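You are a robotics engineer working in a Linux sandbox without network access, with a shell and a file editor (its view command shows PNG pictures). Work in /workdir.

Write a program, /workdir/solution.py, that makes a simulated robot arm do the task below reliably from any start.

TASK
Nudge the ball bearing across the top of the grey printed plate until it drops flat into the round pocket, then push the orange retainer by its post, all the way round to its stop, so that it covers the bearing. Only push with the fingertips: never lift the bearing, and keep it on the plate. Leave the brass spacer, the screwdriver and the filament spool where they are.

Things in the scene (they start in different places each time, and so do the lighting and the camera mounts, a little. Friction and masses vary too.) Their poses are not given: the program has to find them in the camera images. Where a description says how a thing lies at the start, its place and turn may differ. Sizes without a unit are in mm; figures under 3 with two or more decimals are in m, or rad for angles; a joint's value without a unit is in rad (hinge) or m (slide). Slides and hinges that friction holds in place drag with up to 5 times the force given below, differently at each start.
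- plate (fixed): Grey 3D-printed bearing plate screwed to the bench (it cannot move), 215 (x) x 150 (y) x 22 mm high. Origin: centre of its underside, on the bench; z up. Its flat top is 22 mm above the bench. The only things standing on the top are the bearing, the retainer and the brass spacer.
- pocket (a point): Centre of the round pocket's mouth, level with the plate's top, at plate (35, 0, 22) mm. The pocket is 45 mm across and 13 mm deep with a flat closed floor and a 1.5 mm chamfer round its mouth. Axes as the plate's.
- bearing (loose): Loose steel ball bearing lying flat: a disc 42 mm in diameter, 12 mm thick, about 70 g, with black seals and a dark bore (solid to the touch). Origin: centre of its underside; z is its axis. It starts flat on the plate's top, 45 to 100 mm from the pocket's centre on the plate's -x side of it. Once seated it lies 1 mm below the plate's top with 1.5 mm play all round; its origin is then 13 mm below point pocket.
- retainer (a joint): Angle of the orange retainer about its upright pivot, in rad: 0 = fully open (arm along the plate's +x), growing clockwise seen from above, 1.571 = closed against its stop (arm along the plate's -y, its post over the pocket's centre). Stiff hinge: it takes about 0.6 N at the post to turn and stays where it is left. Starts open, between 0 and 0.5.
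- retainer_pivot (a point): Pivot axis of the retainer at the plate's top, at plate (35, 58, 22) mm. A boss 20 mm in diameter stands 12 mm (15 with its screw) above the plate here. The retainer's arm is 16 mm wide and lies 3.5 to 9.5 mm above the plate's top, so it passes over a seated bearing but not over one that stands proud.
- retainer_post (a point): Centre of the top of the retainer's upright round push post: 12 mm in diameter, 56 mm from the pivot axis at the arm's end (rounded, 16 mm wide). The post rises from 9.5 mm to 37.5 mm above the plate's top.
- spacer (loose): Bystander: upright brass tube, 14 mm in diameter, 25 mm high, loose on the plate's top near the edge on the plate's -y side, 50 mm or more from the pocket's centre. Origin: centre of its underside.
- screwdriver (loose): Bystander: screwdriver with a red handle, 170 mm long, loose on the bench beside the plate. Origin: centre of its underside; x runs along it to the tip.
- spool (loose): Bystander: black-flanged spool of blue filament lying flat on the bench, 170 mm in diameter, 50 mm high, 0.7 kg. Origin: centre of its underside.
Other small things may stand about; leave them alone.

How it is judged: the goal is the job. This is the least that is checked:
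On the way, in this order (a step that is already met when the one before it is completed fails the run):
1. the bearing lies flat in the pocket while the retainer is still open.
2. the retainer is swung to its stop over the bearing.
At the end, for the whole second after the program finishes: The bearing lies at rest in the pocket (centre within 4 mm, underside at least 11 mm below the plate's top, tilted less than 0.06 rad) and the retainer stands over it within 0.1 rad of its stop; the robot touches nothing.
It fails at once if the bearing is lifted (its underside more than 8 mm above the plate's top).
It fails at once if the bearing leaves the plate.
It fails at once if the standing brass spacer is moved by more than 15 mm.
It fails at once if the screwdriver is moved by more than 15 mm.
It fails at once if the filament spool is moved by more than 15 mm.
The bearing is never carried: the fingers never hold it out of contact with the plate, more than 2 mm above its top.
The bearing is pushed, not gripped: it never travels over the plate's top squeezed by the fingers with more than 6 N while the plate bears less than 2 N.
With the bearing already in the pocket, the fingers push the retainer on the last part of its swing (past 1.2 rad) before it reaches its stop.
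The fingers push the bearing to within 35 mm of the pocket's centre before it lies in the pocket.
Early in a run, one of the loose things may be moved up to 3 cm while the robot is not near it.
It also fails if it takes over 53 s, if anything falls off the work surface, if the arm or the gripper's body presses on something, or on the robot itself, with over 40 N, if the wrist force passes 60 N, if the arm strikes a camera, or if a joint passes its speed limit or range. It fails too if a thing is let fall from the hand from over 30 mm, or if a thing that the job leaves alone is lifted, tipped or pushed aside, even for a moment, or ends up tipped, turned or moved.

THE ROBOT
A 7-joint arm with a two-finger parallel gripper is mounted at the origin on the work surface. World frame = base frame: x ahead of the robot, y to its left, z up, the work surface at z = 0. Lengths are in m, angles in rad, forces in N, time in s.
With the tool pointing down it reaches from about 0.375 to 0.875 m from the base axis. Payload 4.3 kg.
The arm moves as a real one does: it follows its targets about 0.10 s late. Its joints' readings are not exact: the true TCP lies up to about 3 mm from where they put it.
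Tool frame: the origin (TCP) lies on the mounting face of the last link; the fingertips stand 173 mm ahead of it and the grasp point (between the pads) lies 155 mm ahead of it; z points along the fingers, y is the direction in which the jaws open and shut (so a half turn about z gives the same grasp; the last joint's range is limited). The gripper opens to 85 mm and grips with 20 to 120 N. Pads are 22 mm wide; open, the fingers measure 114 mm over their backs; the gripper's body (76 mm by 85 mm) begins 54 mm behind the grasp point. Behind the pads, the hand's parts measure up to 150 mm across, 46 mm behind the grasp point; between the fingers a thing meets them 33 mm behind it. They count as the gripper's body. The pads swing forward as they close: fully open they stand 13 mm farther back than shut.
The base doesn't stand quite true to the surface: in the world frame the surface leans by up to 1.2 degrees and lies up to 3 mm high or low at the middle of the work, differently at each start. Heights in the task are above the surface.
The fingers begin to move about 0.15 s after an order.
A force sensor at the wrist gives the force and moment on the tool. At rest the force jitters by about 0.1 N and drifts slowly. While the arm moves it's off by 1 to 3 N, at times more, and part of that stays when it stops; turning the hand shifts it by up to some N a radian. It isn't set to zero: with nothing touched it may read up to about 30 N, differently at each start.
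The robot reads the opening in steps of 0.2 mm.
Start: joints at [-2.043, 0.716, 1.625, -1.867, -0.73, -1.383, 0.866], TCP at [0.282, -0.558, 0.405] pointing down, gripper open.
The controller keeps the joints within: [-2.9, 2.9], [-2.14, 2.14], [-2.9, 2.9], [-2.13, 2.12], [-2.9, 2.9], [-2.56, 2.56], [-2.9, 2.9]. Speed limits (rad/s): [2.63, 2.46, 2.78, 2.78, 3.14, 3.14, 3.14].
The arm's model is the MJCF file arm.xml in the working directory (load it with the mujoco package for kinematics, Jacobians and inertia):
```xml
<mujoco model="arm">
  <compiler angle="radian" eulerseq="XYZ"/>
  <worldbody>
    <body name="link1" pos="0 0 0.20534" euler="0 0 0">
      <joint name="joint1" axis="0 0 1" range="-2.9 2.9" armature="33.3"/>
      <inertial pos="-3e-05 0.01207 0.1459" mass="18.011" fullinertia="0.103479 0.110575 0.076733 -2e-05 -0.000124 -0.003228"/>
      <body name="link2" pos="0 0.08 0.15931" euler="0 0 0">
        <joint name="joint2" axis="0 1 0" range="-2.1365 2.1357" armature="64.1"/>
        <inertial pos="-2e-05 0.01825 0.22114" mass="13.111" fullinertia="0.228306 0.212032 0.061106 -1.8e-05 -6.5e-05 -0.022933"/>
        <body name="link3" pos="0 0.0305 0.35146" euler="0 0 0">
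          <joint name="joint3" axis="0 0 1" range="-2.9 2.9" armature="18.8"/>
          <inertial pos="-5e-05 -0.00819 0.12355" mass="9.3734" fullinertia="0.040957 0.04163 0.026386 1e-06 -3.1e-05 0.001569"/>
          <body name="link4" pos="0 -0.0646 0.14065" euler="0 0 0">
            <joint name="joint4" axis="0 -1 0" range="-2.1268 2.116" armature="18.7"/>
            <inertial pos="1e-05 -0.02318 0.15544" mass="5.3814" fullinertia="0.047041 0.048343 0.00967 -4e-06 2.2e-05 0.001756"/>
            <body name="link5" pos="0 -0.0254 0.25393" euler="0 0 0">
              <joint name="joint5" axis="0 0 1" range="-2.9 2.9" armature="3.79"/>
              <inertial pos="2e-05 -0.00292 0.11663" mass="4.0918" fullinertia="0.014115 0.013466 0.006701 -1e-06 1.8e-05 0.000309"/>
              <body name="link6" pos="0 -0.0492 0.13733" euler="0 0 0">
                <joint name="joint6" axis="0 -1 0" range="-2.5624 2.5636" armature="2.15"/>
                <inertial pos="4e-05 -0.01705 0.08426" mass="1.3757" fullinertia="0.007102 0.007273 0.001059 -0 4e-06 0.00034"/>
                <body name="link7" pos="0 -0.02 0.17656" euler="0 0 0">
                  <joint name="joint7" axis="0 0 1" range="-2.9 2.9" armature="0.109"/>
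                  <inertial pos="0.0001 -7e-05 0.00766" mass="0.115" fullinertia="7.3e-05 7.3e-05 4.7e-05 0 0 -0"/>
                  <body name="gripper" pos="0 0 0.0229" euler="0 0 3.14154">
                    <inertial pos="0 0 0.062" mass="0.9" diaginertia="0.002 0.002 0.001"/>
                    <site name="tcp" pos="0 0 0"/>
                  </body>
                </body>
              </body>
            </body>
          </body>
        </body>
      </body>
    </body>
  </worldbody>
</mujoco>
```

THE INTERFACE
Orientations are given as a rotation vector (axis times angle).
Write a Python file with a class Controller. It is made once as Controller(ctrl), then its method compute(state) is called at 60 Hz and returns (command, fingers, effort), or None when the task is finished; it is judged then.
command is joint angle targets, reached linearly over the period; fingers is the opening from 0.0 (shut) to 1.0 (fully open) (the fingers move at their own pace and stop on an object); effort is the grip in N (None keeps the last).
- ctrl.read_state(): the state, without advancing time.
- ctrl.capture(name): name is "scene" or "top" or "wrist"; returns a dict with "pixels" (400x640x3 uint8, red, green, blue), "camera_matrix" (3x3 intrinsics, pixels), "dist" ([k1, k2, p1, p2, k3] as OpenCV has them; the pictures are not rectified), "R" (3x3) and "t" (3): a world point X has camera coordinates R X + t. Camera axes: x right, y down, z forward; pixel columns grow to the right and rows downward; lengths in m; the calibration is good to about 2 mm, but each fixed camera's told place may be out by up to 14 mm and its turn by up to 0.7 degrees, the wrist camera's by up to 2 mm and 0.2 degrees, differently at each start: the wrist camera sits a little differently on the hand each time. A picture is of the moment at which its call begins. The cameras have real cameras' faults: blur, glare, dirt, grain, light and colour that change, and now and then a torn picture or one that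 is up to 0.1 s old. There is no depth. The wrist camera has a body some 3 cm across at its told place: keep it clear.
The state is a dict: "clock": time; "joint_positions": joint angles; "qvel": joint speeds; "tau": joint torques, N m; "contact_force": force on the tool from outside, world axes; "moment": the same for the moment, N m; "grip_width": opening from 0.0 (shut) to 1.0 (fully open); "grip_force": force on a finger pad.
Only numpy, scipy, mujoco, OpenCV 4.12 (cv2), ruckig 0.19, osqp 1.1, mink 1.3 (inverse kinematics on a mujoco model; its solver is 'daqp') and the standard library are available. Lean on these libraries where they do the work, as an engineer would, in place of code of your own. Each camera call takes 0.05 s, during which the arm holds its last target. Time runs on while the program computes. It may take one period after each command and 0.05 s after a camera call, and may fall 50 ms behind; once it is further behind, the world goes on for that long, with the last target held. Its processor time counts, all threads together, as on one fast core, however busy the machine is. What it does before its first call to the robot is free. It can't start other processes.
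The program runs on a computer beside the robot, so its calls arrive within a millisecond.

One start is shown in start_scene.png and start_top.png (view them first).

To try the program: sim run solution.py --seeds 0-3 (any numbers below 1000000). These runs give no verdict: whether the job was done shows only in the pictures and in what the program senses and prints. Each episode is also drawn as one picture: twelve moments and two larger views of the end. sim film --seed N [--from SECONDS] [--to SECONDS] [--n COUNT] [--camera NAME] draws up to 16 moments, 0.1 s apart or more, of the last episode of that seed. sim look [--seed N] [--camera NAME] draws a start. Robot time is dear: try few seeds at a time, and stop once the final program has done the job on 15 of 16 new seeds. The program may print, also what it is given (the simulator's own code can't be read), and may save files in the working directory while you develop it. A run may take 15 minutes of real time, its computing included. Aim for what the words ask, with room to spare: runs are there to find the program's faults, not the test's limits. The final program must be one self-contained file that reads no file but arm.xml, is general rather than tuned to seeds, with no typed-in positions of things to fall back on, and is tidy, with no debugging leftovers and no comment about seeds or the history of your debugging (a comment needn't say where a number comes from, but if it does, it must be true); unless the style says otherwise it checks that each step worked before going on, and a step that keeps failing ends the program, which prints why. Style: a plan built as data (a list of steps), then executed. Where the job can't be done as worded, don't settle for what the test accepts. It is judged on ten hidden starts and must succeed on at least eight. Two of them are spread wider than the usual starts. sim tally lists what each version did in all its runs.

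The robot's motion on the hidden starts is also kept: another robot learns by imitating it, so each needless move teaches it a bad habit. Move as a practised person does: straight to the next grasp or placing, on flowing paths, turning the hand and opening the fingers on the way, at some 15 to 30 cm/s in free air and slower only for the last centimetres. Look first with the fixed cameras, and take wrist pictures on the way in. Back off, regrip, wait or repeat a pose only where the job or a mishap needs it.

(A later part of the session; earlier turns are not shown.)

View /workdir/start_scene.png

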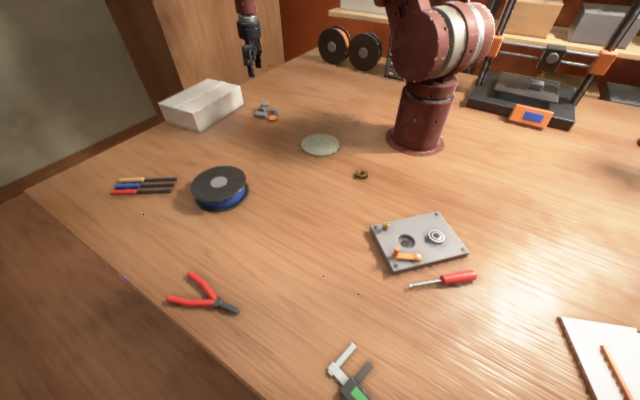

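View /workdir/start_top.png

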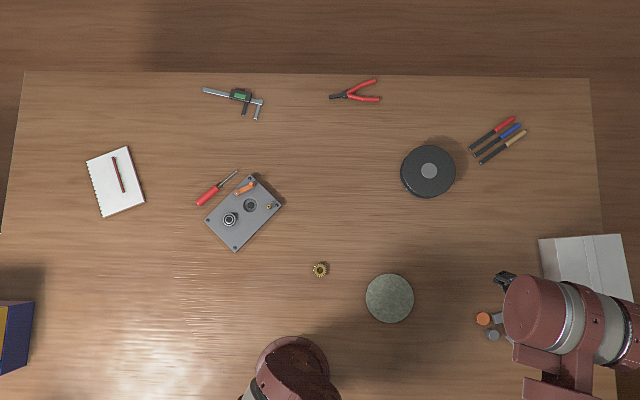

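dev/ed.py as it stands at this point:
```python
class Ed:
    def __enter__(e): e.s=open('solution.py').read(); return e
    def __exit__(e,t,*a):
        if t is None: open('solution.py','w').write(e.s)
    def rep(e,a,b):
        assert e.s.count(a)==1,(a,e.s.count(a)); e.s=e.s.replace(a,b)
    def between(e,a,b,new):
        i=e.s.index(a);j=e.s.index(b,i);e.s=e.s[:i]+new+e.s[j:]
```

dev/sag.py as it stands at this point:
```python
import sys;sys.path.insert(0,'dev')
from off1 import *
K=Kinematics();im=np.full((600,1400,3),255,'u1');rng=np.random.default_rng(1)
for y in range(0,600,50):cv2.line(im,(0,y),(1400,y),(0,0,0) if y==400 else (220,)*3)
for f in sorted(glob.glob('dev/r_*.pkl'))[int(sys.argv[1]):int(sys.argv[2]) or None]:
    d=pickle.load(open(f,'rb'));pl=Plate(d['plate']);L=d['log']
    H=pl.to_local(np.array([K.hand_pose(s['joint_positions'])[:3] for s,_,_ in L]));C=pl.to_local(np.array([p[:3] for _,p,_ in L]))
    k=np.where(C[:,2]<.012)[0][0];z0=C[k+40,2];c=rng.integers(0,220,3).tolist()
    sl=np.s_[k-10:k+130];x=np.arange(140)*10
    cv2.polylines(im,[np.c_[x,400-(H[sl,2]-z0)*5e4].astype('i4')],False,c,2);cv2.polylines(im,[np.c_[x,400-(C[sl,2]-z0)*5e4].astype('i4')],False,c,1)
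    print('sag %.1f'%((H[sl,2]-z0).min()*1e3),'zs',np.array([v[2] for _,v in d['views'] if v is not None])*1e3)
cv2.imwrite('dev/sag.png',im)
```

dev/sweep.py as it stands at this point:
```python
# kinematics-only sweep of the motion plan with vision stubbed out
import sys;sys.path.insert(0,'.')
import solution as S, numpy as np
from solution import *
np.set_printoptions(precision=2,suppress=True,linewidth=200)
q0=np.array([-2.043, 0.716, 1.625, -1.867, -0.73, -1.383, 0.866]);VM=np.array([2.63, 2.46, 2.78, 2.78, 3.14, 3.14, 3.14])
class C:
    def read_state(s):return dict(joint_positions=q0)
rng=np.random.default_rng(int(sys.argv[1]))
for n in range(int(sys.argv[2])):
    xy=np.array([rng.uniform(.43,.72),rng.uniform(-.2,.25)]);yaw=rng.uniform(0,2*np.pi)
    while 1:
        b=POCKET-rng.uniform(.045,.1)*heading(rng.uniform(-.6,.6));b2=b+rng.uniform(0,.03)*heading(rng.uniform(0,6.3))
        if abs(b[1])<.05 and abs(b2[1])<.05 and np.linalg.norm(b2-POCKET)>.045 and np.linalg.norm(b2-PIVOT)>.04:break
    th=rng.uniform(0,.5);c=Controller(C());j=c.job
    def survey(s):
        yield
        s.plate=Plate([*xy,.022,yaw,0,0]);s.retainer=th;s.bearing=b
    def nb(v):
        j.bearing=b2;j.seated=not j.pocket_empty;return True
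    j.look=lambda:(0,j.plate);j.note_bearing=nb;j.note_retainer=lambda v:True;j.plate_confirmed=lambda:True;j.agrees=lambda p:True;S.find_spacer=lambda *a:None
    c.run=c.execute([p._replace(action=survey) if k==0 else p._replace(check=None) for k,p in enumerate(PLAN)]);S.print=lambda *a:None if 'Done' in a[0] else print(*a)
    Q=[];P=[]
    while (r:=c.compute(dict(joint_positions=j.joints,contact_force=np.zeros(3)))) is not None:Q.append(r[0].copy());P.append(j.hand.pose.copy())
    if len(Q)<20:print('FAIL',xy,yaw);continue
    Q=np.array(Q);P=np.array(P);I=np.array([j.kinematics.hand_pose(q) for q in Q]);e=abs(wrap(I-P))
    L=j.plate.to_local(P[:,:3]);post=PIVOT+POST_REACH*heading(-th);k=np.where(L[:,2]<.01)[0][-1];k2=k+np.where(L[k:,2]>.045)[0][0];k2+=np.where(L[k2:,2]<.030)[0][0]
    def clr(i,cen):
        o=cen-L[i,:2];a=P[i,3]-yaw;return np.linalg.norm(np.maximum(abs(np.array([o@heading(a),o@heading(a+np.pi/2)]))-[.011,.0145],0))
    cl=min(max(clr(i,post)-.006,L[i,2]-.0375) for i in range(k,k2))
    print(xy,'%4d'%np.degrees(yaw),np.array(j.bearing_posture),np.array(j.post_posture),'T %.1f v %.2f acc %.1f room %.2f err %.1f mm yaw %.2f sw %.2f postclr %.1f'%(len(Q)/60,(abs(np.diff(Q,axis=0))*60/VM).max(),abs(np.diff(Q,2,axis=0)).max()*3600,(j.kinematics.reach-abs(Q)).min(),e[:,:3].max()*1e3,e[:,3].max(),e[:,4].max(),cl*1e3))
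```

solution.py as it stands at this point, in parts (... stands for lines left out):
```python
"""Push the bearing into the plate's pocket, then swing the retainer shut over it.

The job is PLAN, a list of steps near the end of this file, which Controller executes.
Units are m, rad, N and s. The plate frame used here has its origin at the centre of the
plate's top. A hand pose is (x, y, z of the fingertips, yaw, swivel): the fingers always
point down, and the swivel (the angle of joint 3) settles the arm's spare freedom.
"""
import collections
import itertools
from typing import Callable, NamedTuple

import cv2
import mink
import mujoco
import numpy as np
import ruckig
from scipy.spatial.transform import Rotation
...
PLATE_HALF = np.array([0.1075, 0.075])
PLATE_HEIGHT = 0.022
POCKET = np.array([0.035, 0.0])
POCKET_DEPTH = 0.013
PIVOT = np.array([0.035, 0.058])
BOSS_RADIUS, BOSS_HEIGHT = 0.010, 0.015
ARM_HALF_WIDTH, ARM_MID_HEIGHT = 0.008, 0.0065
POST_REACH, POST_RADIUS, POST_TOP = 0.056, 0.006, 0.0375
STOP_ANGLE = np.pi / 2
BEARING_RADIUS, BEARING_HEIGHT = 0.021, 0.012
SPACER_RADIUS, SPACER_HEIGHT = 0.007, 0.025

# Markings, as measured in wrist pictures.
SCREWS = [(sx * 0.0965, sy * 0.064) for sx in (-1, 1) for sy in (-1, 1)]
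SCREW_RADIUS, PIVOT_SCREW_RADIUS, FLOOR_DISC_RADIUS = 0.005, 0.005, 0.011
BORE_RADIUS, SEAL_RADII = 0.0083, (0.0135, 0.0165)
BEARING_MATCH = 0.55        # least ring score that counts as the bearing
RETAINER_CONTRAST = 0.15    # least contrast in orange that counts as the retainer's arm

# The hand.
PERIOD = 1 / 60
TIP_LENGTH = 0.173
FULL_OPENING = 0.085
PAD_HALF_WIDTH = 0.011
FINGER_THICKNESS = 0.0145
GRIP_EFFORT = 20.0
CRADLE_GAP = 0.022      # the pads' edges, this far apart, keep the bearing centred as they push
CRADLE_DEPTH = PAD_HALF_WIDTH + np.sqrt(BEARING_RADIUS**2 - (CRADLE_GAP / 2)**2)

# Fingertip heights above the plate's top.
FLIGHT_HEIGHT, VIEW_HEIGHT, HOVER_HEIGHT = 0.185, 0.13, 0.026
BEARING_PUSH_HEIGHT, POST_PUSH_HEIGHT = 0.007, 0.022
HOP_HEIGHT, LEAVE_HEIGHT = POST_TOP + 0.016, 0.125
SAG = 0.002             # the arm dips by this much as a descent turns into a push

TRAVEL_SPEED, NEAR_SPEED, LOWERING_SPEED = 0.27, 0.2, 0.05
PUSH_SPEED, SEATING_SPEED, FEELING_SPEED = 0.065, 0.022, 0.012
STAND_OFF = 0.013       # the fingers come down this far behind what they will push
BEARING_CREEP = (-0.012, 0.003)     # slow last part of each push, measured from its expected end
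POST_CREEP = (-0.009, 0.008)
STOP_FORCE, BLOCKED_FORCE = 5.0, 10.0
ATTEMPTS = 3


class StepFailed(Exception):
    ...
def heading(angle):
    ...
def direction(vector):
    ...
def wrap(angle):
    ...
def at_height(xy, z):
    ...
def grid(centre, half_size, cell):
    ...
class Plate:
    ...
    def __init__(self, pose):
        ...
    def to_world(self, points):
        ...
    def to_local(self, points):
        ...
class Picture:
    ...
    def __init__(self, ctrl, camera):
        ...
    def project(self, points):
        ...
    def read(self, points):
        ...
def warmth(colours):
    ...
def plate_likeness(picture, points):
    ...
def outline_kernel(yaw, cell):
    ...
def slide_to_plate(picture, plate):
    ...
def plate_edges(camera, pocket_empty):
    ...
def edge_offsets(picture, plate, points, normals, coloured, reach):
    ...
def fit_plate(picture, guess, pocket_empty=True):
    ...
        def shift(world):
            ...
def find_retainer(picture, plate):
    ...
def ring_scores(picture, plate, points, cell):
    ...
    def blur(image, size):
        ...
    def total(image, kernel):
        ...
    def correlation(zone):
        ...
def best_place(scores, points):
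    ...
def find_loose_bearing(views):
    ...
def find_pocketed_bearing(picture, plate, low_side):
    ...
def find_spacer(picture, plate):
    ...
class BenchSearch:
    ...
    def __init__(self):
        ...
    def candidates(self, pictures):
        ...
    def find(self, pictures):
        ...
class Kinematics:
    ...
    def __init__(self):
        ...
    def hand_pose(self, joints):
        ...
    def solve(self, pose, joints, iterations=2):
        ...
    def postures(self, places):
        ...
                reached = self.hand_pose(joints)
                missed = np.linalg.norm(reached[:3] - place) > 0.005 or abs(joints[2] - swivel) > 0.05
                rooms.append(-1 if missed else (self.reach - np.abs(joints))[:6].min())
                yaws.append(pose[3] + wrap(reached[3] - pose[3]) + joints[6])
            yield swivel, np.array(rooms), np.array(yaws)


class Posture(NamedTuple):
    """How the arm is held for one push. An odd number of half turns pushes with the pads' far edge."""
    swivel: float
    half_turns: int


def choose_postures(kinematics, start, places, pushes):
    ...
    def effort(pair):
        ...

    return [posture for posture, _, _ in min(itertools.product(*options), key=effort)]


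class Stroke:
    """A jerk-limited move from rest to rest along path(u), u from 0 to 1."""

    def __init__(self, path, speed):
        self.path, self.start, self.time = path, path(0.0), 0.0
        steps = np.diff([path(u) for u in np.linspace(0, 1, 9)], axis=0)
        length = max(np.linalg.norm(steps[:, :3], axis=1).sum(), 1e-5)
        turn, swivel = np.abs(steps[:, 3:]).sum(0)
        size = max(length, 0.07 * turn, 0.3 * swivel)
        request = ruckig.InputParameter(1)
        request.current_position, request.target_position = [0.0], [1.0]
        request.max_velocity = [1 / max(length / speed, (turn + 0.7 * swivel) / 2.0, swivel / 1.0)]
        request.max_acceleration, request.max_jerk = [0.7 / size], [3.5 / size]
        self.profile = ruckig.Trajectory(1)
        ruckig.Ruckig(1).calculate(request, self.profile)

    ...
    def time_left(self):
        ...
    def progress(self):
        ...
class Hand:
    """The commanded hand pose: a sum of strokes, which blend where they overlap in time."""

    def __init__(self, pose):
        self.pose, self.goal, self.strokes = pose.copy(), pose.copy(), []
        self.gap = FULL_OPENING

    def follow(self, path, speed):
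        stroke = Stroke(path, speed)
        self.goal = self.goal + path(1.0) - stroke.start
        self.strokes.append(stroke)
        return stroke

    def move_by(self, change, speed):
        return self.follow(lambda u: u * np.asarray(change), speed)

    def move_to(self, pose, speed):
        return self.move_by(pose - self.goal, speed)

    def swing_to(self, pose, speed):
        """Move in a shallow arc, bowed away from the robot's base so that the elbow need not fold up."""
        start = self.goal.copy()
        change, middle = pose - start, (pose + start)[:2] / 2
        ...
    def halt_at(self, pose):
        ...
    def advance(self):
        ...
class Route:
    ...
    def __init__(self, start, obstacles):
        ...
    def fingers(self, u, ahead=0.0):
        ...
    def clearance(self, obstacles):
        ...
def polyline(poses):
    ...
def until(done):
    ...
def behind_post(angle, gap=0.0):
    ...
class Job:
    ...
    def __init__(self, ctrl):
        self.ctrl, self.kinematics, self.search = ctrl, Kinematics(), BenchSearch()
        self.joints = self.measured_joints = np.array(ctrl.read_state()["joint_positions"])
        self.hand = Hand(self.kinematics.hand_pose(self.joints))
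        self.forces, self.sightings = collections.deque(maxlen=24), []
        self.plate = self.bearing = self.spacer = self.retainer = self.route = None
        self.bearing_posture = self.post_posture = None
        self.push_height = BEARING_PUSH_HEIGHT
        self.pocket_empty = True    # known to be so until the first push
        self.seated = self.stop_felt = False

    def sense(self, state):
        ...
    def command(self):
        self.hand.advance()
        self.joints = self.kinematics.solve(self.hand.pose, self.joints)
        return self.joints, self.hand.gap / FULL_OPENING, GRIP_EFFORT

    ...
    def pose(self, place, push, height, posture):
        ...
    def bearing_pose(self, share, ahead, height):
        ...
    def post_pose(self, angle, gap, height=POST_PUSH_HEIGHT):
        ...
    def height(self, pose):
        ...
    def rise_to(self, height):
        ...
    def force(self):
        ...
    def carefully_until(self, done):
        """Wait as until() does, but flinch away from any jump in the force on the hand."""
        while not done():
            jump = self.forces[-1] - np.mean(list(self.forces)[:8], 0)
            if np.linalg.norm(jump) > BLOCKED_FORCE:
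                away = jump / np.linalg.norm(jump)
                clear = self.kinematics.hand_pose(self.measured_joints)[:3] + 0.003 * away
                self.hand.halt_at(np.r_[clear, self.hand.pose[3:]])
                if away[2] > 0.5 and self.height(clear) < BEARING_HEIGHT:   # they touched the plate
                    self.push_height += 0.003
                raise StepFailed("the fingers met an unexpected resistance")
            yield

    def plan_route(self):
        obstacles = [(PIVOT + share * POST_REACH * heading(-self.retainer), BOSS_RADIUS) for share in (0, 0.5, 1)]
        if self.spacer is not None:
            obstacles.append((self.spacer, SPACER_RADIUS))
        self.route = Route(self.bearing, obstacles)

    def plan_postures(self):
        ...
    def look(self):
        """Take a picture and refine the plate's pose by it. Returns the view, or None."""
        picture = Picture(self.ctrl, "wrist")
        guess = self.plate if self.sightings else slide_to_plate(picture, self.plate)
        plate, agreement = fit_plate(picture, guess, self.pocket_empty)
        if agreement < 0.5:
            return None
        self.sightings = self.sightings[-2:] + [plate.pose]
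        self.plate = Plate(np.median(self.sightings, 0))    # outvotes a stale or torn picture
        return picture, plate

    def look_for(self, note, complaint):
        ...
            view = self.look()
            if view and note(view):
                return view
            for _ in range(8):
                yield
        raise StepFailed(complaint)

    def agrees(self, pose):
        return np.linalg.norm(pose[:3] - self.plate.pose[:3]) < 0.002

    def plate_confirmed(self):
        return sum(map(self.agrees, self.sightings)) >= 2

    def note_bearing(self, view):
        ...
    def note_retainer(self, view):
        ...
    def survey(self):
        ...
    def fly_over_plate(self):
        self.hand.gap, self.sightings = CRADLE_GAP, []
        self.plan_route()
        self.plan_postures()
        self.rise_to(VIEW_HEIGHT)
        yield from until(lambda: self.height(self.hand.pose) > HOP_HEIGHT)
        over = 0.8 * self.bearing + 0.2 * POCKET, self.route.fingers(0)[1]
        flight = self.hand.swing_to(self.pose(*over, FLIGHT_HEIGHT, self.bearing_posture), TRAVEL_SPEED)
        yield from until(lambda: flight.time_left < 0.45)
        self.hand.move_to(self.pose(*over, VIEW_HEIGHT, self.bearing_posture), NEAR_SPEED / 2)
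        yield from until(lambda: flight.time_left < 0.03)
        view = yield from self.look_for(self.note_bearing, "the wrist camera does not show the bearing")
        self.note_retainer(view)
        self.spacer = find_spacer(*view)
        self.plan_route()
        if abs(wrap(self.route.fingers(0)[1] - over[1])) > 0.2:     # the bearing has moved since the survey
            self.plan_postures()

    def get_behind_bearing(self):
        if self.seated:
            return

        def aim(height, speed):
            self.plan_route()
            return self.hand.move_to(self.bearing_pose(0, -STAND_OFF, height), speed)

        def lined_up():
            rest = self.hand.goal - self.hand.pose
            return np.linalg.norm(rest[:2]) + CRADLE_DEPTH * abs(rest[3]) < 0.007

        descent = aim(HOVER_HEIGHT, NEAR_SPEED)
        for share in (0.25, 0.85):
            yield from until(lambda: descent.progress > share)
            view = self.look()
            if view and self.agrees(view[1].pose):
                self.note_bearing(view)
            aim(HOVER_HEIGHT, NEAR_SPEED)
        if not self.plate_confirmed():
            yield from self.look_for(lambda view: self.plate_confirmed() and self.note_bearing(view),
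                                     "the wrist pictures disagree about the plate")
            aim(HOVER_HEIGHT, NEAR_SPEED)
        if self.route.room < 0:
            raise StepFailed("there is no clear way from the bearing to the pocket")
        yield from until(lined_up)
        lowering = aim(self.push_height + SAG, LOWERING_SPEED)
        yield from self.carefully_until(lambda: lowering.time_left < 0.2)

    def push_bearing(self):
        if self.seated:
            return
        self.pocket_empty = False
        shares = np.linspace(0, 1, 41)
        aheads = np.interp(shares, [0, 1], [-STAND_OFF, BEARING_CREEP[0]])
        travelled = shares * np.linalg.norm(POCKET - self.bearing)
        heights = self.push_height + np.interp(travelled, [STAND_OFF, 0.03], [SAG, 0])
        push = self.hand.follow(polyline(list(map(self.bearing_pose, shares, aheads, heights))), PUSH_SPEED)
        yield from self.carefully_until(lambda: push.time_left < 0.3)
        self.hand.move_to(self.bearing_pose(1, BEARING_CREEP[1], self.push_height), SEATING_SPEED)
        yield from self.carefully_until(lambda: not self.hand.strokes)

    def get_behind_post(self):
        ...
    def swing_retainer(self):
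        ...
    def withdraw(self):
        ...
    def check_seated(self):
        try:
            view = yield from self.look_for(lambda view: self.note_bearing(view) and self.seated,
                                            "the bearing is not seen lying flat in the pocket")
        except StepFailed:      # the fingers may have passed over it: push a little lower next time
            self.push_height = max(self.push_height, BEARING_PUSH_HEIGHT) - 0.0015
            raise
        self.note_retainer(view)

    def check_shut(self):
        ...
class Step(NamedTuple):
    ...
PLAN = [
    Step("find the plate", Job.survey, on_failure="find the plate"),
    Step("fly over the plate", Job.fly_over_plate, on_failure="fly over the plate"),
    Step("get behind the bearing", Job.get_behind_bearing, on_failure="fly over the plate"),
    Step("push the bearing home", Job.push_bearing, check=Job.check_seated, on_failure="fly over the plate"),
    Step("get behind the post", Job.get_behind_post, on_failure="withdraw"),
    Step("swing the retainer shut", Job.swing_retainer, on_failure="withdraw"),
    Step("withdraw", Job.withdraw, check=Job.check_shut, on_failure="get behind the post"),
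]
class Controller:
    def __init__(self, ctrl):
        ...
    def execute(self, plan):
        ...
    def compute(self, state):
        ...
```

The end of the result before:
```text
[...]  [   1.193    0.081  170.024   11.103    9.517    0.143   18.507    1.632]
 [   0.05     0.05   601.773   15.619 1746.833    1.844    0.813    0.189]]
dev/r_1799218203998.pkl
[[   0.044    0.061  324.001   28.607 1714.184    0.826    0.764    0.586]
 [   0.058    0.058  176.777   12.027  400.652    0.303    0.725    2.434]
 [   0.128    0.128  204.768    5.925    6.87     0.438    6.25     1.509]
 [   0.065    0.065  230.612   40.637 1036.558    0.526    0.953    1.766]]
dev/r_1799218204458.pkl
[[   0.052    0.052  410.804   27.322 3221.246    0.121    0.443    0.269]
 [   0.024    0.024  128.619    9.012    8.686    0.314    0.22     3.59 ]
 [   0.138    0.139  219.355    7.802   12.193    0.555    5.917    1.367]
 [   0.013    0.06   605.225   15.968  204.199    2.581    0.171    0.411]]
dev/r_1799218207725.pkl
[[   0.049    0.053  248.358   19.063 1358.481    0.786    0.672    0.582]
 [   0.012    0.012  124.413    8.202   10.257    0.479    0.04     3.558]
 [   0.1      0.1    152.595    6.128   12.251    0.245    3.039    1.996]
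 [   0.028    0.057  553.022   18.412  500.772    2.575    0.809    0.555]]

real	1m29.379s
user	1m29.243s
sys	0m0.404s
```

```bash
cd /workdir; python3 - <<'E'
import sys;sys.path.insert(0,'dev')
from ed import Ed
with Ed() as e:
  e.rep("def __init__(self, path, speed):","def __init__(self, path, speed, speeding_up=BRISK, slowing_down=BRISK):")
  e.rep("request.max_acceleration, request.max_jerk = [0.7 / size], [3.5 / size]","request.max_acceleration, request.min_acceleration = [speeding_up / size], [-slowing_down / size]\n        request.max_jerk = [JERK / size]")
  e.rep("def follow(self, path, speed):\n        stroke = Stroke(path, speed)","def follow(self, path, speed, **accelerations):\n        stroke = Stroke(path, speed, **accelerations)")
  e.rep("def move_by(self, change, speed):\n        return self.follow(lambda u: u * np.asarray(change), speed)","def move_by(self, change, speed, **accelerations):\n        return self.follow(lambda u: u * np.asarray(change), speed, **accelerations)")
  e.rep("def move_to(self, pose, speed):\n        return self.move_by(pose - self.goal, speed)","def move_to(self, pose, speed, **accelerations):\n        return self.move_by(pose - self.goal, speed, **accelerations)")
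  e.rep("STAND_OFF = 0.013 ","BRISK, GENTLE, JERK = 0.7, 0.08, 3.5    # accelerations: sudden ones make the joints stick and the tips wander\nSTAND_OFF = 0.013 ")
E
cat > dev/exp3.py <<'E'
def trial(s):
    up=.03
    for name,vl,dec,acc,lap in [('now',.05,.7,.7,.2),('gentle push',.05,.7,.08,.2),('both',.05,.08,.08,.2),('both lap.4',.05,.08,.08,.45),('both lap.7',.05,.08,.06,.7),('very',.05,.05,.04,.6)]:
        s.hand.move_to(s.bearing_pose(0,.02,.1+up),.2); yield from until(lambda: not s.hand.strokes)
        d=s.hand.move_to(s.bearing_pose(0,-STAND_OFF,HOVER_HEIGHT+up),.2); yield from until(lambda: d.progress>.85)
        l=s.hand.move_to(s.bearing_pose(0,-STAND_OFF,.006+up),vl,slowing_down=dec); yield from until(lambda: l.time_left<lap)
        p=s.hand.move_to(s.bearing_pose(1,-.012,.006+up),.065,speeding_up=acc); Z=[]
        while p.progress<.7:
            yield
            tip=s.plate.to_local(s.kinematics.hand_pose(s.measured_joints)[:3]); a,b=s.route.fingers(0,-STAND_OFF)
            Z.append([(tip[:2]-a)@heading(b),(tip[:2]-a)@heading(b+np.pi/2),tip[2]-.006-up])
        Z=np.array(Z)*1e3; k=Z[:,0]>9
        print('%12s min %.1f  from contact %.1f..%.1f lateral %.1f tcontact %.2f'%(name,Z[:,2].min(),Z[k,2].min(),Z[k,2].max(),abs(Z[k,1]).max(),(Z[:,0]<13).sum()/60),np.round(Z[:72:5,2],1))
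        yield from until(lambda: not s.hand.strokes)
PLAN[2:]=[Step('t',trial,'t')]
E
cat solution.py dev/exp3.py > dev/rec3.py; sed -i 's/^import collections/import collections\nimport numpy; numpy.set_printoptions(linewidth=250,suppress=True)/' dev/rec3.py; sim run dev/rec3.py --seeds 4,101,13 | cut -c1-200
```

```text
seed 4: ran (29.56 s, 0.06 s of it while the program computed)
  peaks (forces smoothed over 0.04 s; joint_speed as a share of its limit): {'wrist_N': 1.24, 'joint_speed': 0.42}
  printed:
             now min -3.2  from contact -3.2..1.1 lateral 2.4 tcontact 0.42 [11.   7.1  2.6 -0.4 -2.7 -3.  -1.7  0.   1.   0.9  0.4 -0.1 -0.2 -0.1  0.1]
     gentle push min -2.5  from contact -1.0..0.3 lateral 1.4 tcontact 0.68 [10.7  6.8  2.6 -0.1 -1.6 -2.5 -2.2 -1.2 -0.3  0.2  0.2  0.1 -0.1 -0.1 -0. ]
            both min -2.5  from contact -1.4..0.2 lateral 1.5 tcontact 0.67 [ 4.6  2.   0.3 -0.5 -1.5 -2.4 -2.3 -1.4 -0.5  0.1  0.2  0.1 -0.1 -0.1 -0. ]
      both lap.4 min -2.7  from contact -2.7..0.5 lateral 1.8 tcontact 0.67 [12.9 10.7  7.8  4.7  1.9 -0.1 -2.  -2.7 -2.  -0.7  0.2  0.5  0.4  0.2  0.1]
      both lap.7 min -2.8  from contact -2.8..0.4 lateral 1.6 tcontact 0.75 [19.5 15.6 14.1 13.2 11.3  7.8  3.9  1.2 -0.9 -2.5 -2.7 -1.8 -0.6  0.2  0.4]
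            very min -2.3  from contact -2.3..0.4 lateral 1.0 tcontact 0.88 [13.7 11.9  9.3  6.4  3.6  1.6  0.4 -0.8 -2.  -2.3 -1.7 -0.7  0.1  0.4  0.3]
    Done: the bearing is in the pocket and the retainer is shut.
seed 101: ran (27.91 s, 0.16 s of it while the program computed)
  peaks (forces smoothed over 0.04 s; joint_speed as a share of its limit): {'wrist_N': 1.07, 'joint_speed': 0.36}
  printed:
             now min -2.2  from contact -0.7..0.7 lateral 2.1 tcontact 0.45 [ 8.5  4.1  0.4 -1.8 -2.1 -0.7  0.5  0.6  0.1 -0.4 -0.4 -0.1]
     gentle push min -1.6  from contact -0.3..0.5 lateral 1.9 tcontact 0.67 [ 8.4  4.2  0.4 -1.3 -1.6 -1.1 -0.2  0.4  0.4  0.  -0.3 -0.3 -0.1 -0.  -0. ]
            both min -1.2  from contact -0.3..-0.0 lateral 1.2 tcontact 0.67 [ 2.7  1.   0.1 -0.5 -1.  -1.1 -0.7 -0.2 -0.  -0.2 -0.3 -0.3 -0.2 -0.1 -0.1]
      both lap.4 min -1.5  from contact -0.6..0.4 lateral 1.9 tcontact 0.67 [11.   8.2  5.3  2.8  0.6 -1.1 -1.4 -0.6  0.2  0.4  0.2 -0.  -0.1 -0.1 -0.1]
      both lap.7 min -0.1  from contact -0.1..0.3 lateral 1.9 tcontact 0.73 [21.8 16.7 13.7 10.7  7.4  4.   1.6  0.4  0.  -0.   0.1  0.3  0.3  0.2  0.1]
            very min -1.2  from contact -0.2..0.2 lateral 1.7 tcontact 0.87 [11.6  9.5  7.   4.7  2.6  0.9 -0.6 -1.2 -0.9 -0.2  0.2  0.2  0.  -0.1 -0.1]
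    Done: the bearing is in the pocket and the retainer is shut.
seed 13: ran (31.67 s)
  peaks (forces smoothed over 0.04 s; joint_speed as a share of its limit): {'wrist_N': 1.16, 'joint_speed': 0.3}
  printed:
             now min -3.9  from contact -3.9..1.0 lateral 2.7 tcontact 0.43 [11.8  7.6  2.4 -1.  -3.4 -3.7 -2.1 -0.2  0.9  0.9  0.3 -0.2 -0.4 -0.2 -0. ]
     gentle push min -2.8  from contact -1.7..0.3 lateral 0.8 tcontact 0.67 [11.8  7.5  2.3 -0.8 -2.  -2.8 -2.5 -1.5 -0.4  0.2  0.3  0.2 -0.  -0.   0. ]
            both min -2.9  from contact -1.9..0.3 lateral 0.9 tcontact 0.67 [ 4.2  1.3 -0.  -0.6 -1.7 -2.7 -2.6 -1.6 -0.5  0.2  0.3  0.2 -0.  -0.1  0. ]
      both lap.4 min -3.1  from contact -3.1..0.5 lateral 1.3 tcontact 0.65 [13.6 11.7  8.1  4.1  1.2 -0.7 -2.5 -3.1 -2.3 -0.9  0.1  0.5  0.4  0.1 -0. ]
      both lap.7 min -3.2  from contact -3.2..0.5 lateral 1.0 tcontact 0.75 [19.3 15.5 14.4 14.  11.8  7.7  3.7  1.1 -1.2 -2.9 -3.1 -1.9 -0.5  0.4  0.5]
            very min -2.8  from contact -2.8..0.4 lateral 0.8 tcontact 0.87 [14.3 12.9  9.7  5.9  2.9  1.2  0.1 -1.2 -2.5 -2.7 -1.8 -0.6  0.2  0.4  0.2]
    Done: the bearing is in the pocket and the retainer is shut.
seed 4 drawn, picture: /workdir/pics/film_47_4.png
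seed 13 drawn, picture: /workdir/pics/film_47_13.png
seed 101 drawn, picture: /workdir/pics/film_47_101.png
3 run
```

```bash
cd /workdir; cat > dev/exp3.py <<'E'
MODE=dict(ff=0,fb=0)
_cmd=Job.command
def command(s):
    old=s.joints.copy(); q,w,e=_cmd(s)
    if not hasattr(s,'lp'): s.lp=np.zeros(7); s.r1=q.copy(); s.r2=q.copy(); s.dirn=np.zeros(7)
    err=s.r2-s.measured_joints
    s.r1+=(q-s.r1)*.27; s.r2+=(s.r1-s.r2)*.27
    s.dirn=np.clip(s.dirn+(q-old)/.0005,-1,1); s.lp+=(s.dirn-s.lp)/60/.35
    return q+MODE['ff']*np.array([1,2,.7,2,1,1,0])*1e-3*(s.dirn-s.lp)+MODE['fb']*np.clip(err,-.01,.01),w,e
Job.command=command
def trial(s):
    up=.03
    for name,ff,fb,al in [('allow',0,0,.002),('ff1',1,0,0),('ff1.8',1.8,0,0),('fb.6',0,.6,0)]:
        MODE.update(ff=ff,fb=fb)
        s.hand.move_to(s.bearing_pose(0,.02,.1+up),.2); yield from until(lambda: not s.hand.strokes)
        d=s.hand.move_to(s.bearing_pose(0,-STAND_OFF,HOVER_HEIGHT+up),.2); yield from until(lambda: d.progress>.85)
        l=s.hand.move_to(s.bearing_pose(0,-STAND_OFF,.006+up+al),.05,slowing_down=.15); yield from until(lambda: l.time_left<.2)
        sh=np.linspace(0,1,81);L=np.linalg.norm(POCKET-s.bearing)
        p=s.hand.follow(polyline([s.bearing_pose(u,-.013,.006+up+np.interp(u*L,[.003,.011],[al,0])) for u in sh]),.065,speeding_up=.08); Z=[]
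        while p.progress<.7:
            yield
            tip=s.plate.to_local(s.kinematics.hand_pose(s.measured_joints)[:3]); a,b=s.route.fingers(0,-STAND_OFF)
            Z.append([(tip[:2]-a)@heading(b),(tip[:2]-a)@heading(b+np.pi/2),tip[2]-.006-up])
        Z=np.array(Z)*1e3; k=Z[:,0]>9
        print('%12s min %.1f  from contact %.1f..%.1f lateral %.1f tcontact %.2f'%(name,Z[:,2].min(),Z[k,2].min(),Z[k,2].max(),abs(Z[k,1]).max(),(Z[:,0]<13).sum()/60),np.round(Z[:82:5,2],1))
        yield from until(lambda: not s.hand.strokes)
PLAN[2:]=[Step('t',trial,'t')]
E
cat solution.py dev/exp3.py > dev/rec3.py; sed -i 's/^import collections/import collections\nimport numpy; numpy.set_printoptions(linewidth=250,suppress=True)/' dev/rec3.py; sim run dev/rec3.py --seeds 101,13,11 | cut -c1-200
```

```text
seed 101: ran (20.16 s, 0.07 s of it while the program computed)
  peaks (forces smoothed over 0.04 s; joint_speed as a share of its limit): {'wrist_N': 1.05, 'joint_speed': 0.36}
  printed:
           allow min -0.5  from contact -0.5..0.5 lateral 2.0 tcontact 0.67 [ 7.2  4.   2.1  1.3  1.   0.9  0.9  0.5 -0.2 -0.5 -0.4 -0.1  0.1  0.1  0.  -0.1]
             ff1 min -0.9  from contact -0.1..0.6 lateral 1.3 tcontact 0.65 [ 5.3  1.9 -0.  -0.8 -0.8 -0.2  0.5  0.6  0.3  0.  -0.1 -0.1  0.   0.  -0.  -0. ]
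           ff1.8 min -0.9  from contact -0.1..0.9 lateral 0.6 tcontact 0.63 [ 5.1  1.7 -0.2 -0.9 -0.4  0.4  0.9  0.7  0.3 -0.  -0.1 -0.   0.   0.  -0.  -0.1]
            fb.6 min -0.5  from contact -0.3..0.3 lateral 1.6 tcontact 0.67 [ 4.2  1.2  0.1 -0.2 -0.5 -0.2  0.2  0.2 -0.2 -0.3  0.1  0.2  0.  -0.2 -0.2  0.1]
    Done: the bearing is in the pocket and the retainer is shut.
seed 13: ran (22.97 s)
  peaks (forces smoothed over 0.04 s; joint_speed as a share of its limit): {'wrist_N': 1.19, 'joint_speed': 0.3}
  printed:
           allow min -1.4  from contact -1.3..0.3 lateral 0.8 tcontact 0.67 [10.9  7.   3.4  1.6  0.4 -0.8 -1.4 -1.3 -0.9 -0.3  0.2  0.3  0.2  0.1  0.1  0.1  0.1]
             ff1 min -1.0  from contact -0.0..0.5 lateral 0.2 tcontact 0.67 [ 7.3  2.9 -0.1 -0.8 -0.9 -0.7 -0.3  0.2  0.5  0.5  0.4  0.3  0.3  0.3  0.3  0.3  0.2]
           ff1.8 min -0.7  from contact 0.1..1.2 lateral 0.6 tcontact 0.65 [ 6.3  2.3 -0.3 -0.6  0.3  1.1  1.3  1.1  0.9  0.7  0.6  0.5  0.6  0.5  0.5  0.4  0.3]
            fb.6 min -1.9  from contact -0.5..0.6 lateral 0.5 tcontact 0.68 [ 5.9  1.5 -0.  -0.2 -1.2 -1.9 -1.2  0.1  0.6  0.1 -0.5 -0.3  0.2  0.4  0.1 -0.1 -0.1]
    Done: the bearing is in the pocket and the retainer is shut.
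seed 11: ran (22.42 s, 0.06 s of it while the program computed)
  peaks (forces smoothed over 0.04 s; joint_speed as a share of its limit): {'wrist_N': 1.0, 'joint_speed': 0.54}
  printed:
           allow min -1.1  from contact -1.1..0.3 lateral 1.4 tcontact 0.65 [ 8.7  5.3  2.9  1.8  1.3  0.5 -0.3 -1.  -1.1 -0.6 -0.1  0.2  0.3  0.2  0.1  0.1  0.1]
             ff1 min -0.7  from contact 0.1..0.5 lateral 0.2 tcontact 0.67 [ 6.5  2.7  0.1 -0.6 -0.7 -0.3  0.1  0.4  0.5  0.5  0.4  0.3  0.3  0.3  0.3  0.3  0.2]
           ff1.8 min -0.9  from contact -0.1..1.1 lateral 0.6 tcontact 0.67 [ 5.9  2.2 -0.2 -0.9 -0.3  0.8  1.3  1.1  0.7  0.4  0.3  0.2  0.3  0.3  0.2  0.1  0. ]
            fb.6 min -1.1  from contact -0.8..0.3 lateral 1.2 tcontact 0.67 [ 5.1  2.   0.6  0.2 -0.3 -0.9 -1.1 -0.5  0.1  0.3  0.1 -0.1 -0.1 -0.1  0.  -0.1 -0.2]
    Done: the bearing is in the pocket and the retainer is shut.
seed 11 drawn, picture: /workdir/pics/film_50_11.png
seed 13 drawn, picture: /workdir/pics/film_50_13.png
seed 101 drawn, picture: /workdir/pics/film_50_101.png
3 run
```

```bash
cd /workdir; python3 - <<'E'
import sys;sys.path.insert(0,'dev')
from ed import Ed
with Ed() as e:
  e.rep("SAG = 0.002             # the arm dips by this much as a descent turns into a push\n","")
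  e.rep("BEARING_PUSH_HEIGHT, POST_PUSH_HEIGHT = 0.007, 0.022","BEARING_PUSH_HEIGHT, POST_PUSH_HEIGHT = 0.0062, 0.022")
  e.rep("BRISK, GENTLE, JERK = 0.7, 0.08, 3.5    # accelerations: sudden ones make the joints stick and the tips wander","BRISK, GENTLE, JERK = 0.7, 0.09, 3.5    # accelerations and jerk; gentle keeps the tips steady near the plate")
  e.rep("class Posture(",'''class FrictionLead:
    """Extra joint targets that help a reversing joint past its friction, which would hold it back
    and let the fingertips dip by some millimetres."""

    SIZES = np.array([1.0, 2.0, 0.7, 2.0, 1.0, 1.0, 0.0]) * 1e-3
    ONSET_TRAVEL, FADE_TIME = 0.0005, 0.35

    def __init__(self):
        self.sense, self.settled = np.zeros(7), np.zeros(7)

    def update(self, joint_step):
        self.sense = np.clip(self.sense + joint_step / self.ONSET_TRAVEL, -1, 1)
        self.settled += (self.sense - self.settled) * PERIOD / self.FADE_TIME
        return self.SIZES * (self.sense - self.settled)


class Posture(''')
  e.rep('''        self.joints = self.kinematics.solve(self.hand.pose, self.joints)
        return self.joints, self.hand.gap''','''        previous, self.joints = self.joints, self.kinematics.solve(self.hand.pose, self.joints)
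        return self.joints + self.lead.update(self.joints - previous), self.hand.gap''')
  e.rep("        self.ctrl, self.kinematics, self.search = ctrl, Kinematics(), BenchSearch()","        self.ctrl, self.kinematics, self.lead, self.search = ctrl, Kinematics(), FrictionLead(), BenchSearch()")
  e.rep('''                away = jump / np.linalg.norm(jump)
                clear = self.kinematics.hand_pose(self.measured_joints)[:3] + 0.003 * away
                self.hand.halt_at(np.r_[clear, self.hand.pose[3:]])
                if away[2] > 0.5 and self.height(clear) < BEARING_HEIGHT:   # they touched the plate
                    self.push_height += 0.003
''','''                away = jump / np.linalg.norm(jump)
                clear = self.kinematics.hand_pose(self.measured_joints)[:3] + 0.003 * away
                self.hand.halt_at(np.r_[clear, self.hand.pose[3:]])
                self.pressed_down = away[2] > 0.5
''')
  e.rep("self.seated = self.stop_felt = False","self.seated = self.stop_felt = self.pressed_down = False")
  e.rep("    def plan_route(self):",'''    def correct_push_height(self, last_pose):
        """After a failed push that ended at a pose: go lower if the fingers rode over the bearing,
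        and higher if they touched the plate."""
        place, push = self.plate.to_local(last_pose[:3])[:2], last_pose[3] - self.plate.yaw
        ahead, aside = heading(push + np.array([0, np.pi / 2])) @ (self.bearing - place)
        if ahead < CRADLE_DEPTH - 0.004 and abs(aside) < CRADLE_GAP / 2:
            self.push_height -= 0.003
        elif self.pressed_down:
            self.push_height += 0.003
        self.pressed_down = False

    def plan_route(self):''')
  e.rep('''        self.hand.gap, self.sightings = CRADLE_GAP, []
''','''        self.hand.gap, self.sightings, start = CRADLE_GAP, [], self.hand.pose
''')
  e.rep('''        self.spacer = find_spacer(*view)
''','''        self.spacer = find_spacer(*view)
        if self.height(start) < BEARING_HEIGHT + 0.002:
            self.correct_push_height(start)
''')
  e.rep('''        lowering = aim(self.push_height + SAG, LOWERING_SPEED)
        yield from self.carefully_until(lambda: lowering.time_left < 0.2)
''','''        lowering = aim(self.push_height + 0.001, LOWERING_SPEED, slowing_down=2 * GENTLE)
        yield from self.carefully_until(lambda: lowering.time_left < 0.12)
        self.refine_height()
        aim(self.push_height, LOWERING_SPEED)
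''')
  e.rep('''        def aim(height, speed):
            self.plan_route()
            return self.hand.move_to(self.bearing_pose(0, -STAND_OFF, height), speed)''','''        def aim(height, speed, **accelerations):
            self.plan_route()
            return self.hand.move_to(self.bearing_pose(0, -STAND_OFF, height), speed, **accelerations)''')
  e.rep("    def agrees(",'''    def refine_height(self):
        """Trust a picture taken close up and nearly at rest for most of the plate's height."""
        plate, agreement = fit_plate(Picture(self.ctrl, "wrist"), self.plate, self.pocket_empty)
        if agreement > LEAST_AGREEMENT:
            rise = self.height(self.hand.pose) - plate.to_local(self.hand.pose[:3])[2]
            self.plate = Plate(self.plate.pose + np.eye(6)[2] * 0.7 * np.clip(rise, -0.003, 0.003))

    def agrees(''')
  e.rep("if agreement < 0.5:","if agreement < LEAST_AGREEMENT:")
  e.rep("BEARING_MATCH = 0.55 ","LEAST_AGREEMENT = 0.5       # share of the plate's edges that must fit in a wrist picture\nBEARING_MATCH = 0.55 ")
  e.between("        travelled = shares","        yield from self.carefully_until(lambda: push.time_left",'''        poses = [self.bearing_pose(share, ahead, self.push_height) for share, ahead in zip(shares, aheads)]
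        push = self.hand.follow(polyline(poses), PUSH_SPEED, speeding_up=GENTLE)
''')
  e.between("        try:\n            view = yield","        self.note_retainer(view)\n\n    def check_shut",'''        view = yield from self.look_for(lambda view: self.note_bearing(view) and self.seated,
                                        "the bearing is not seen lying flat in the pocket")
''')
E
sed -i 's/j.plate_confirmed=lambda:True/j.refine_height=lambda:0;j.plate_confirmed=lambda:True/' dev/sweep.py; python3 dev/sweep.py 2 3
cat >> dev/tail.py <<'E'
_rh=Job.refine_height
def rh(s):
    pl,a=None,None; z=s.plate.pose[2]; _rh(s); print('  CLOSE z %.2f -> %.2f (raw %.2f) push height %.1f'%(z*1e3,s.plate.pose[2]*1e3,(z+(s.plate.pose[2]-z)/.7)*1e3,s.push_height*1e3))
Job.refine_height=rh
E
cat solution.py dev/tail.py > dev/rec.py; sim run dev/rec.py --seeds 101,106,3,10 | cut -c1-150 | grep -v "^    [0-9]"; python3 dev/sag.py -4 0; python3 dev/plot.py 4
```

View /workdir/dev/pl.png

```text
[ 0.51 -0.07]  293 [ 0. -2.] [ 0. -1.] T 11.8 v 0.66 acc 9.7 room 0.09 err 2.3 mm yaw 0.00 sw 0.00 postclr 12.4
[0.56 0.1 ]  152 [-1.2 -2. ] [-1.2  0. ] T 14.4 v 0.67 acc 10.3 room 0.05 err 1.9 mm yaw 0.00 sw 0.00 postclr 12.8
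[0.53 0.03]  320 [-0.3 -2. ] [-0.3 -1. ] T 12.8 v 0.63 acc 9.4 room 0.19 err 2.1 mm yaw 0.00 sw 0.00 postclr 12.4
seed 101: ran (13.51 s, 0.07 s of it while the program computed)
  peaks (forces smoothed over 0.04 s; joint_speed as a share of its limit): {'wrist_N': 10.22, 'joint_speed': 0.57}
  printed:
      look 3.44 [583.75  70.42  20.35] [32.57 -0.01  0.17] tip [-17.17   5.11 175.49]
      look 3.89 [584.66  70.41  20.91] [32.52 -0.16  0.14] tip [-26.48   5.36 121.38]
      look 4.34 [585.3   70.52  19.48] [32.44 -0.1  -0.04] tip [-67.89  14.74  54.49]
      CLOSE z 20.35 -> 19.87 (raw 19.67) push height 6.2
      look 7.34 [585.33  70.1   20.77] [32.34 -0.1  -0.01] tip [8.8  4.04 5.48]
      look 12.16 [583.45  69.83  21.96] [32.5   0.05 -0.03] tip [ 60.63   3.62 126.75]
    Done: the bearing is in the pocket and the retainer is shut.
seed 106: ran (13.2 s, 0.05 s of it while the program computed)
  peaks (forces smoothed over 0.04 s; joint_speed as a share of its limit): {'wrist_N': 10.91, 'joint_speed': 0.55}
  printed:
      look 2.70 [ 495.12 -253.53   22.23] [346.49   0.04   0.09] tip [-26.8  -15.42 172.77]
      look 3.15 [ 495.92 -253.96   21.37] [346.57  -0.11   0.02] tip [-35.17 -14.52 120.02]
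      look 3.58 [ 496.33 -254.6    20.46] [346.52  -0.14   0.09] tip [-74.84 -10.67  54.64]
      CLOSE z 21.37 -> 20.67 (raw 20.37) push height 6.2
      look 6.67 [ 496.34 -253.91   20.59] [346.44   0.05   0.04] tip [ 8.84 -2.25  6.42]
      look 11.85 [ 495.11 -252.79   21.81] [346.63   0.07   0.01] tip [ 58.93   2.47 127.09]
    Done: the bearing is in the pocket and the retainer is shut.
seed 3: ran (13.71 s, 0.07 s of it while the program computed)
  peaks (forces smoothed over 0.04 s; joint_speed as a share of its limit): {'wrist_N': 11.16, 'joint_speed': 0.72}
  printed:
      look 3.01 [633.64 -55.97  21.82] [28.87 -0.   -0.02] tip [-37.42  16.17 173.57]
      look 3.46 [634.41 -56.22  22.03] [29.07 -0.12  0.03] tip [-45.7   20.03 120.2 ]
      look 3.91 [633.64 -57.52  20.37] [29.06 -0.25  0.07] tip [-85.56  37.52  54.31]
      CLOSE z 21.82 -> 20.70 (raw 20.22) push height 6.2
      look 7.24 [634.79 -56.35  24.51] [28.83 -0.08  0.03] tip [9.88 8.52 5.15]
      look 12.36 [636.02 -57.24  23.33] [29.02 -0.48  0.04] tip [ 59.86   4.72 125.2 ]
    Done: the bearing is in the pocket and the retainer is shut.
seed 10: ran (13.15 s, 0.1 s of it while the program computed)
  peaks (forces smoothed over 0.04 s; joint_speed as a share of its limit): {'wrist_N': 24.86, 'joint_speed': 0.63}
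  printed:
      look 2.95 [ 600.58 -128.22   22.09] [233.29  -0.05  -0.15] tip [-32.46 -32.16 173.97]
      look 3.40 [ 600.57 -128.64   21.86] [233.36  -0.17  -0.22] tip [-33.34 -33.26 119.04]
      look 3.82 [ 600.75 -128.63   21.63] [233.27   0.03  -0.16] tip [-64.93 -48.58  54.87]
      CLOSE z 21.86 -> 22.65 (raw 22.98) push height 6.2
      look 6.90 [ 601.6  -129.41   22.94] [232.82   0.28   0.14] tip [ 11.56 -12.03   7.07]
      look 11.80 [ 603.39 -128.37   24.15] [233.12   0.18  -0.01] tip [ 60.02   5.54 125.85]
    Done: the bearing is in the pocket and the retainer is shut.
seed 3 drawn, picture: /workdir/pics/film_54_3.png
seed 10 drawn, picture: /workdir/pics/film_54_10.png
seed 101 drawn, picture: /workdir/pics/film_54_101.png
seed 106 drawn, picture: /workdir/pics/film_54_106.png
4 run
sag -0.3 zs [20.35 20.91 19.48 20.77 21.96]
sag -0.5 zs [22.09 21.86 21.63 22.94 24.15]
sag -0.0 zs [22.23 21.37 20.46 20.59 21.81]
sag -0.1 zs [21.82 22.03 20.37 24.51 23.33]
ik err 1.511696295919407e-06 [0. 0.] room [0.83 1.24 1.25 0.14 2.14 1.15 1.35]
min z 5.028500068595183 vmax 0.29344550791470714
ik err 3.6393195679274015e-06 [0. 0.] room [0.83 1.32 1.25 0.17 2.14 1.15 0.43]
min z 5.3126646850825905 vmax 0.27887979982706246
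ik err 5.820453452543006e-06 [0. 0.] room [0.83 1.17 1.25 0.18 2.14 1.15 1.07]
min z 6.008503388685702 vmax 0.23535125321106362
ik err 3.3370409768807008e-06 [0. 0.] room [0.83 1.09 1.25 0.22 2.14 1.15 0.43]
min z 3.2359895855518026 vmax 0.28205871536968896
```

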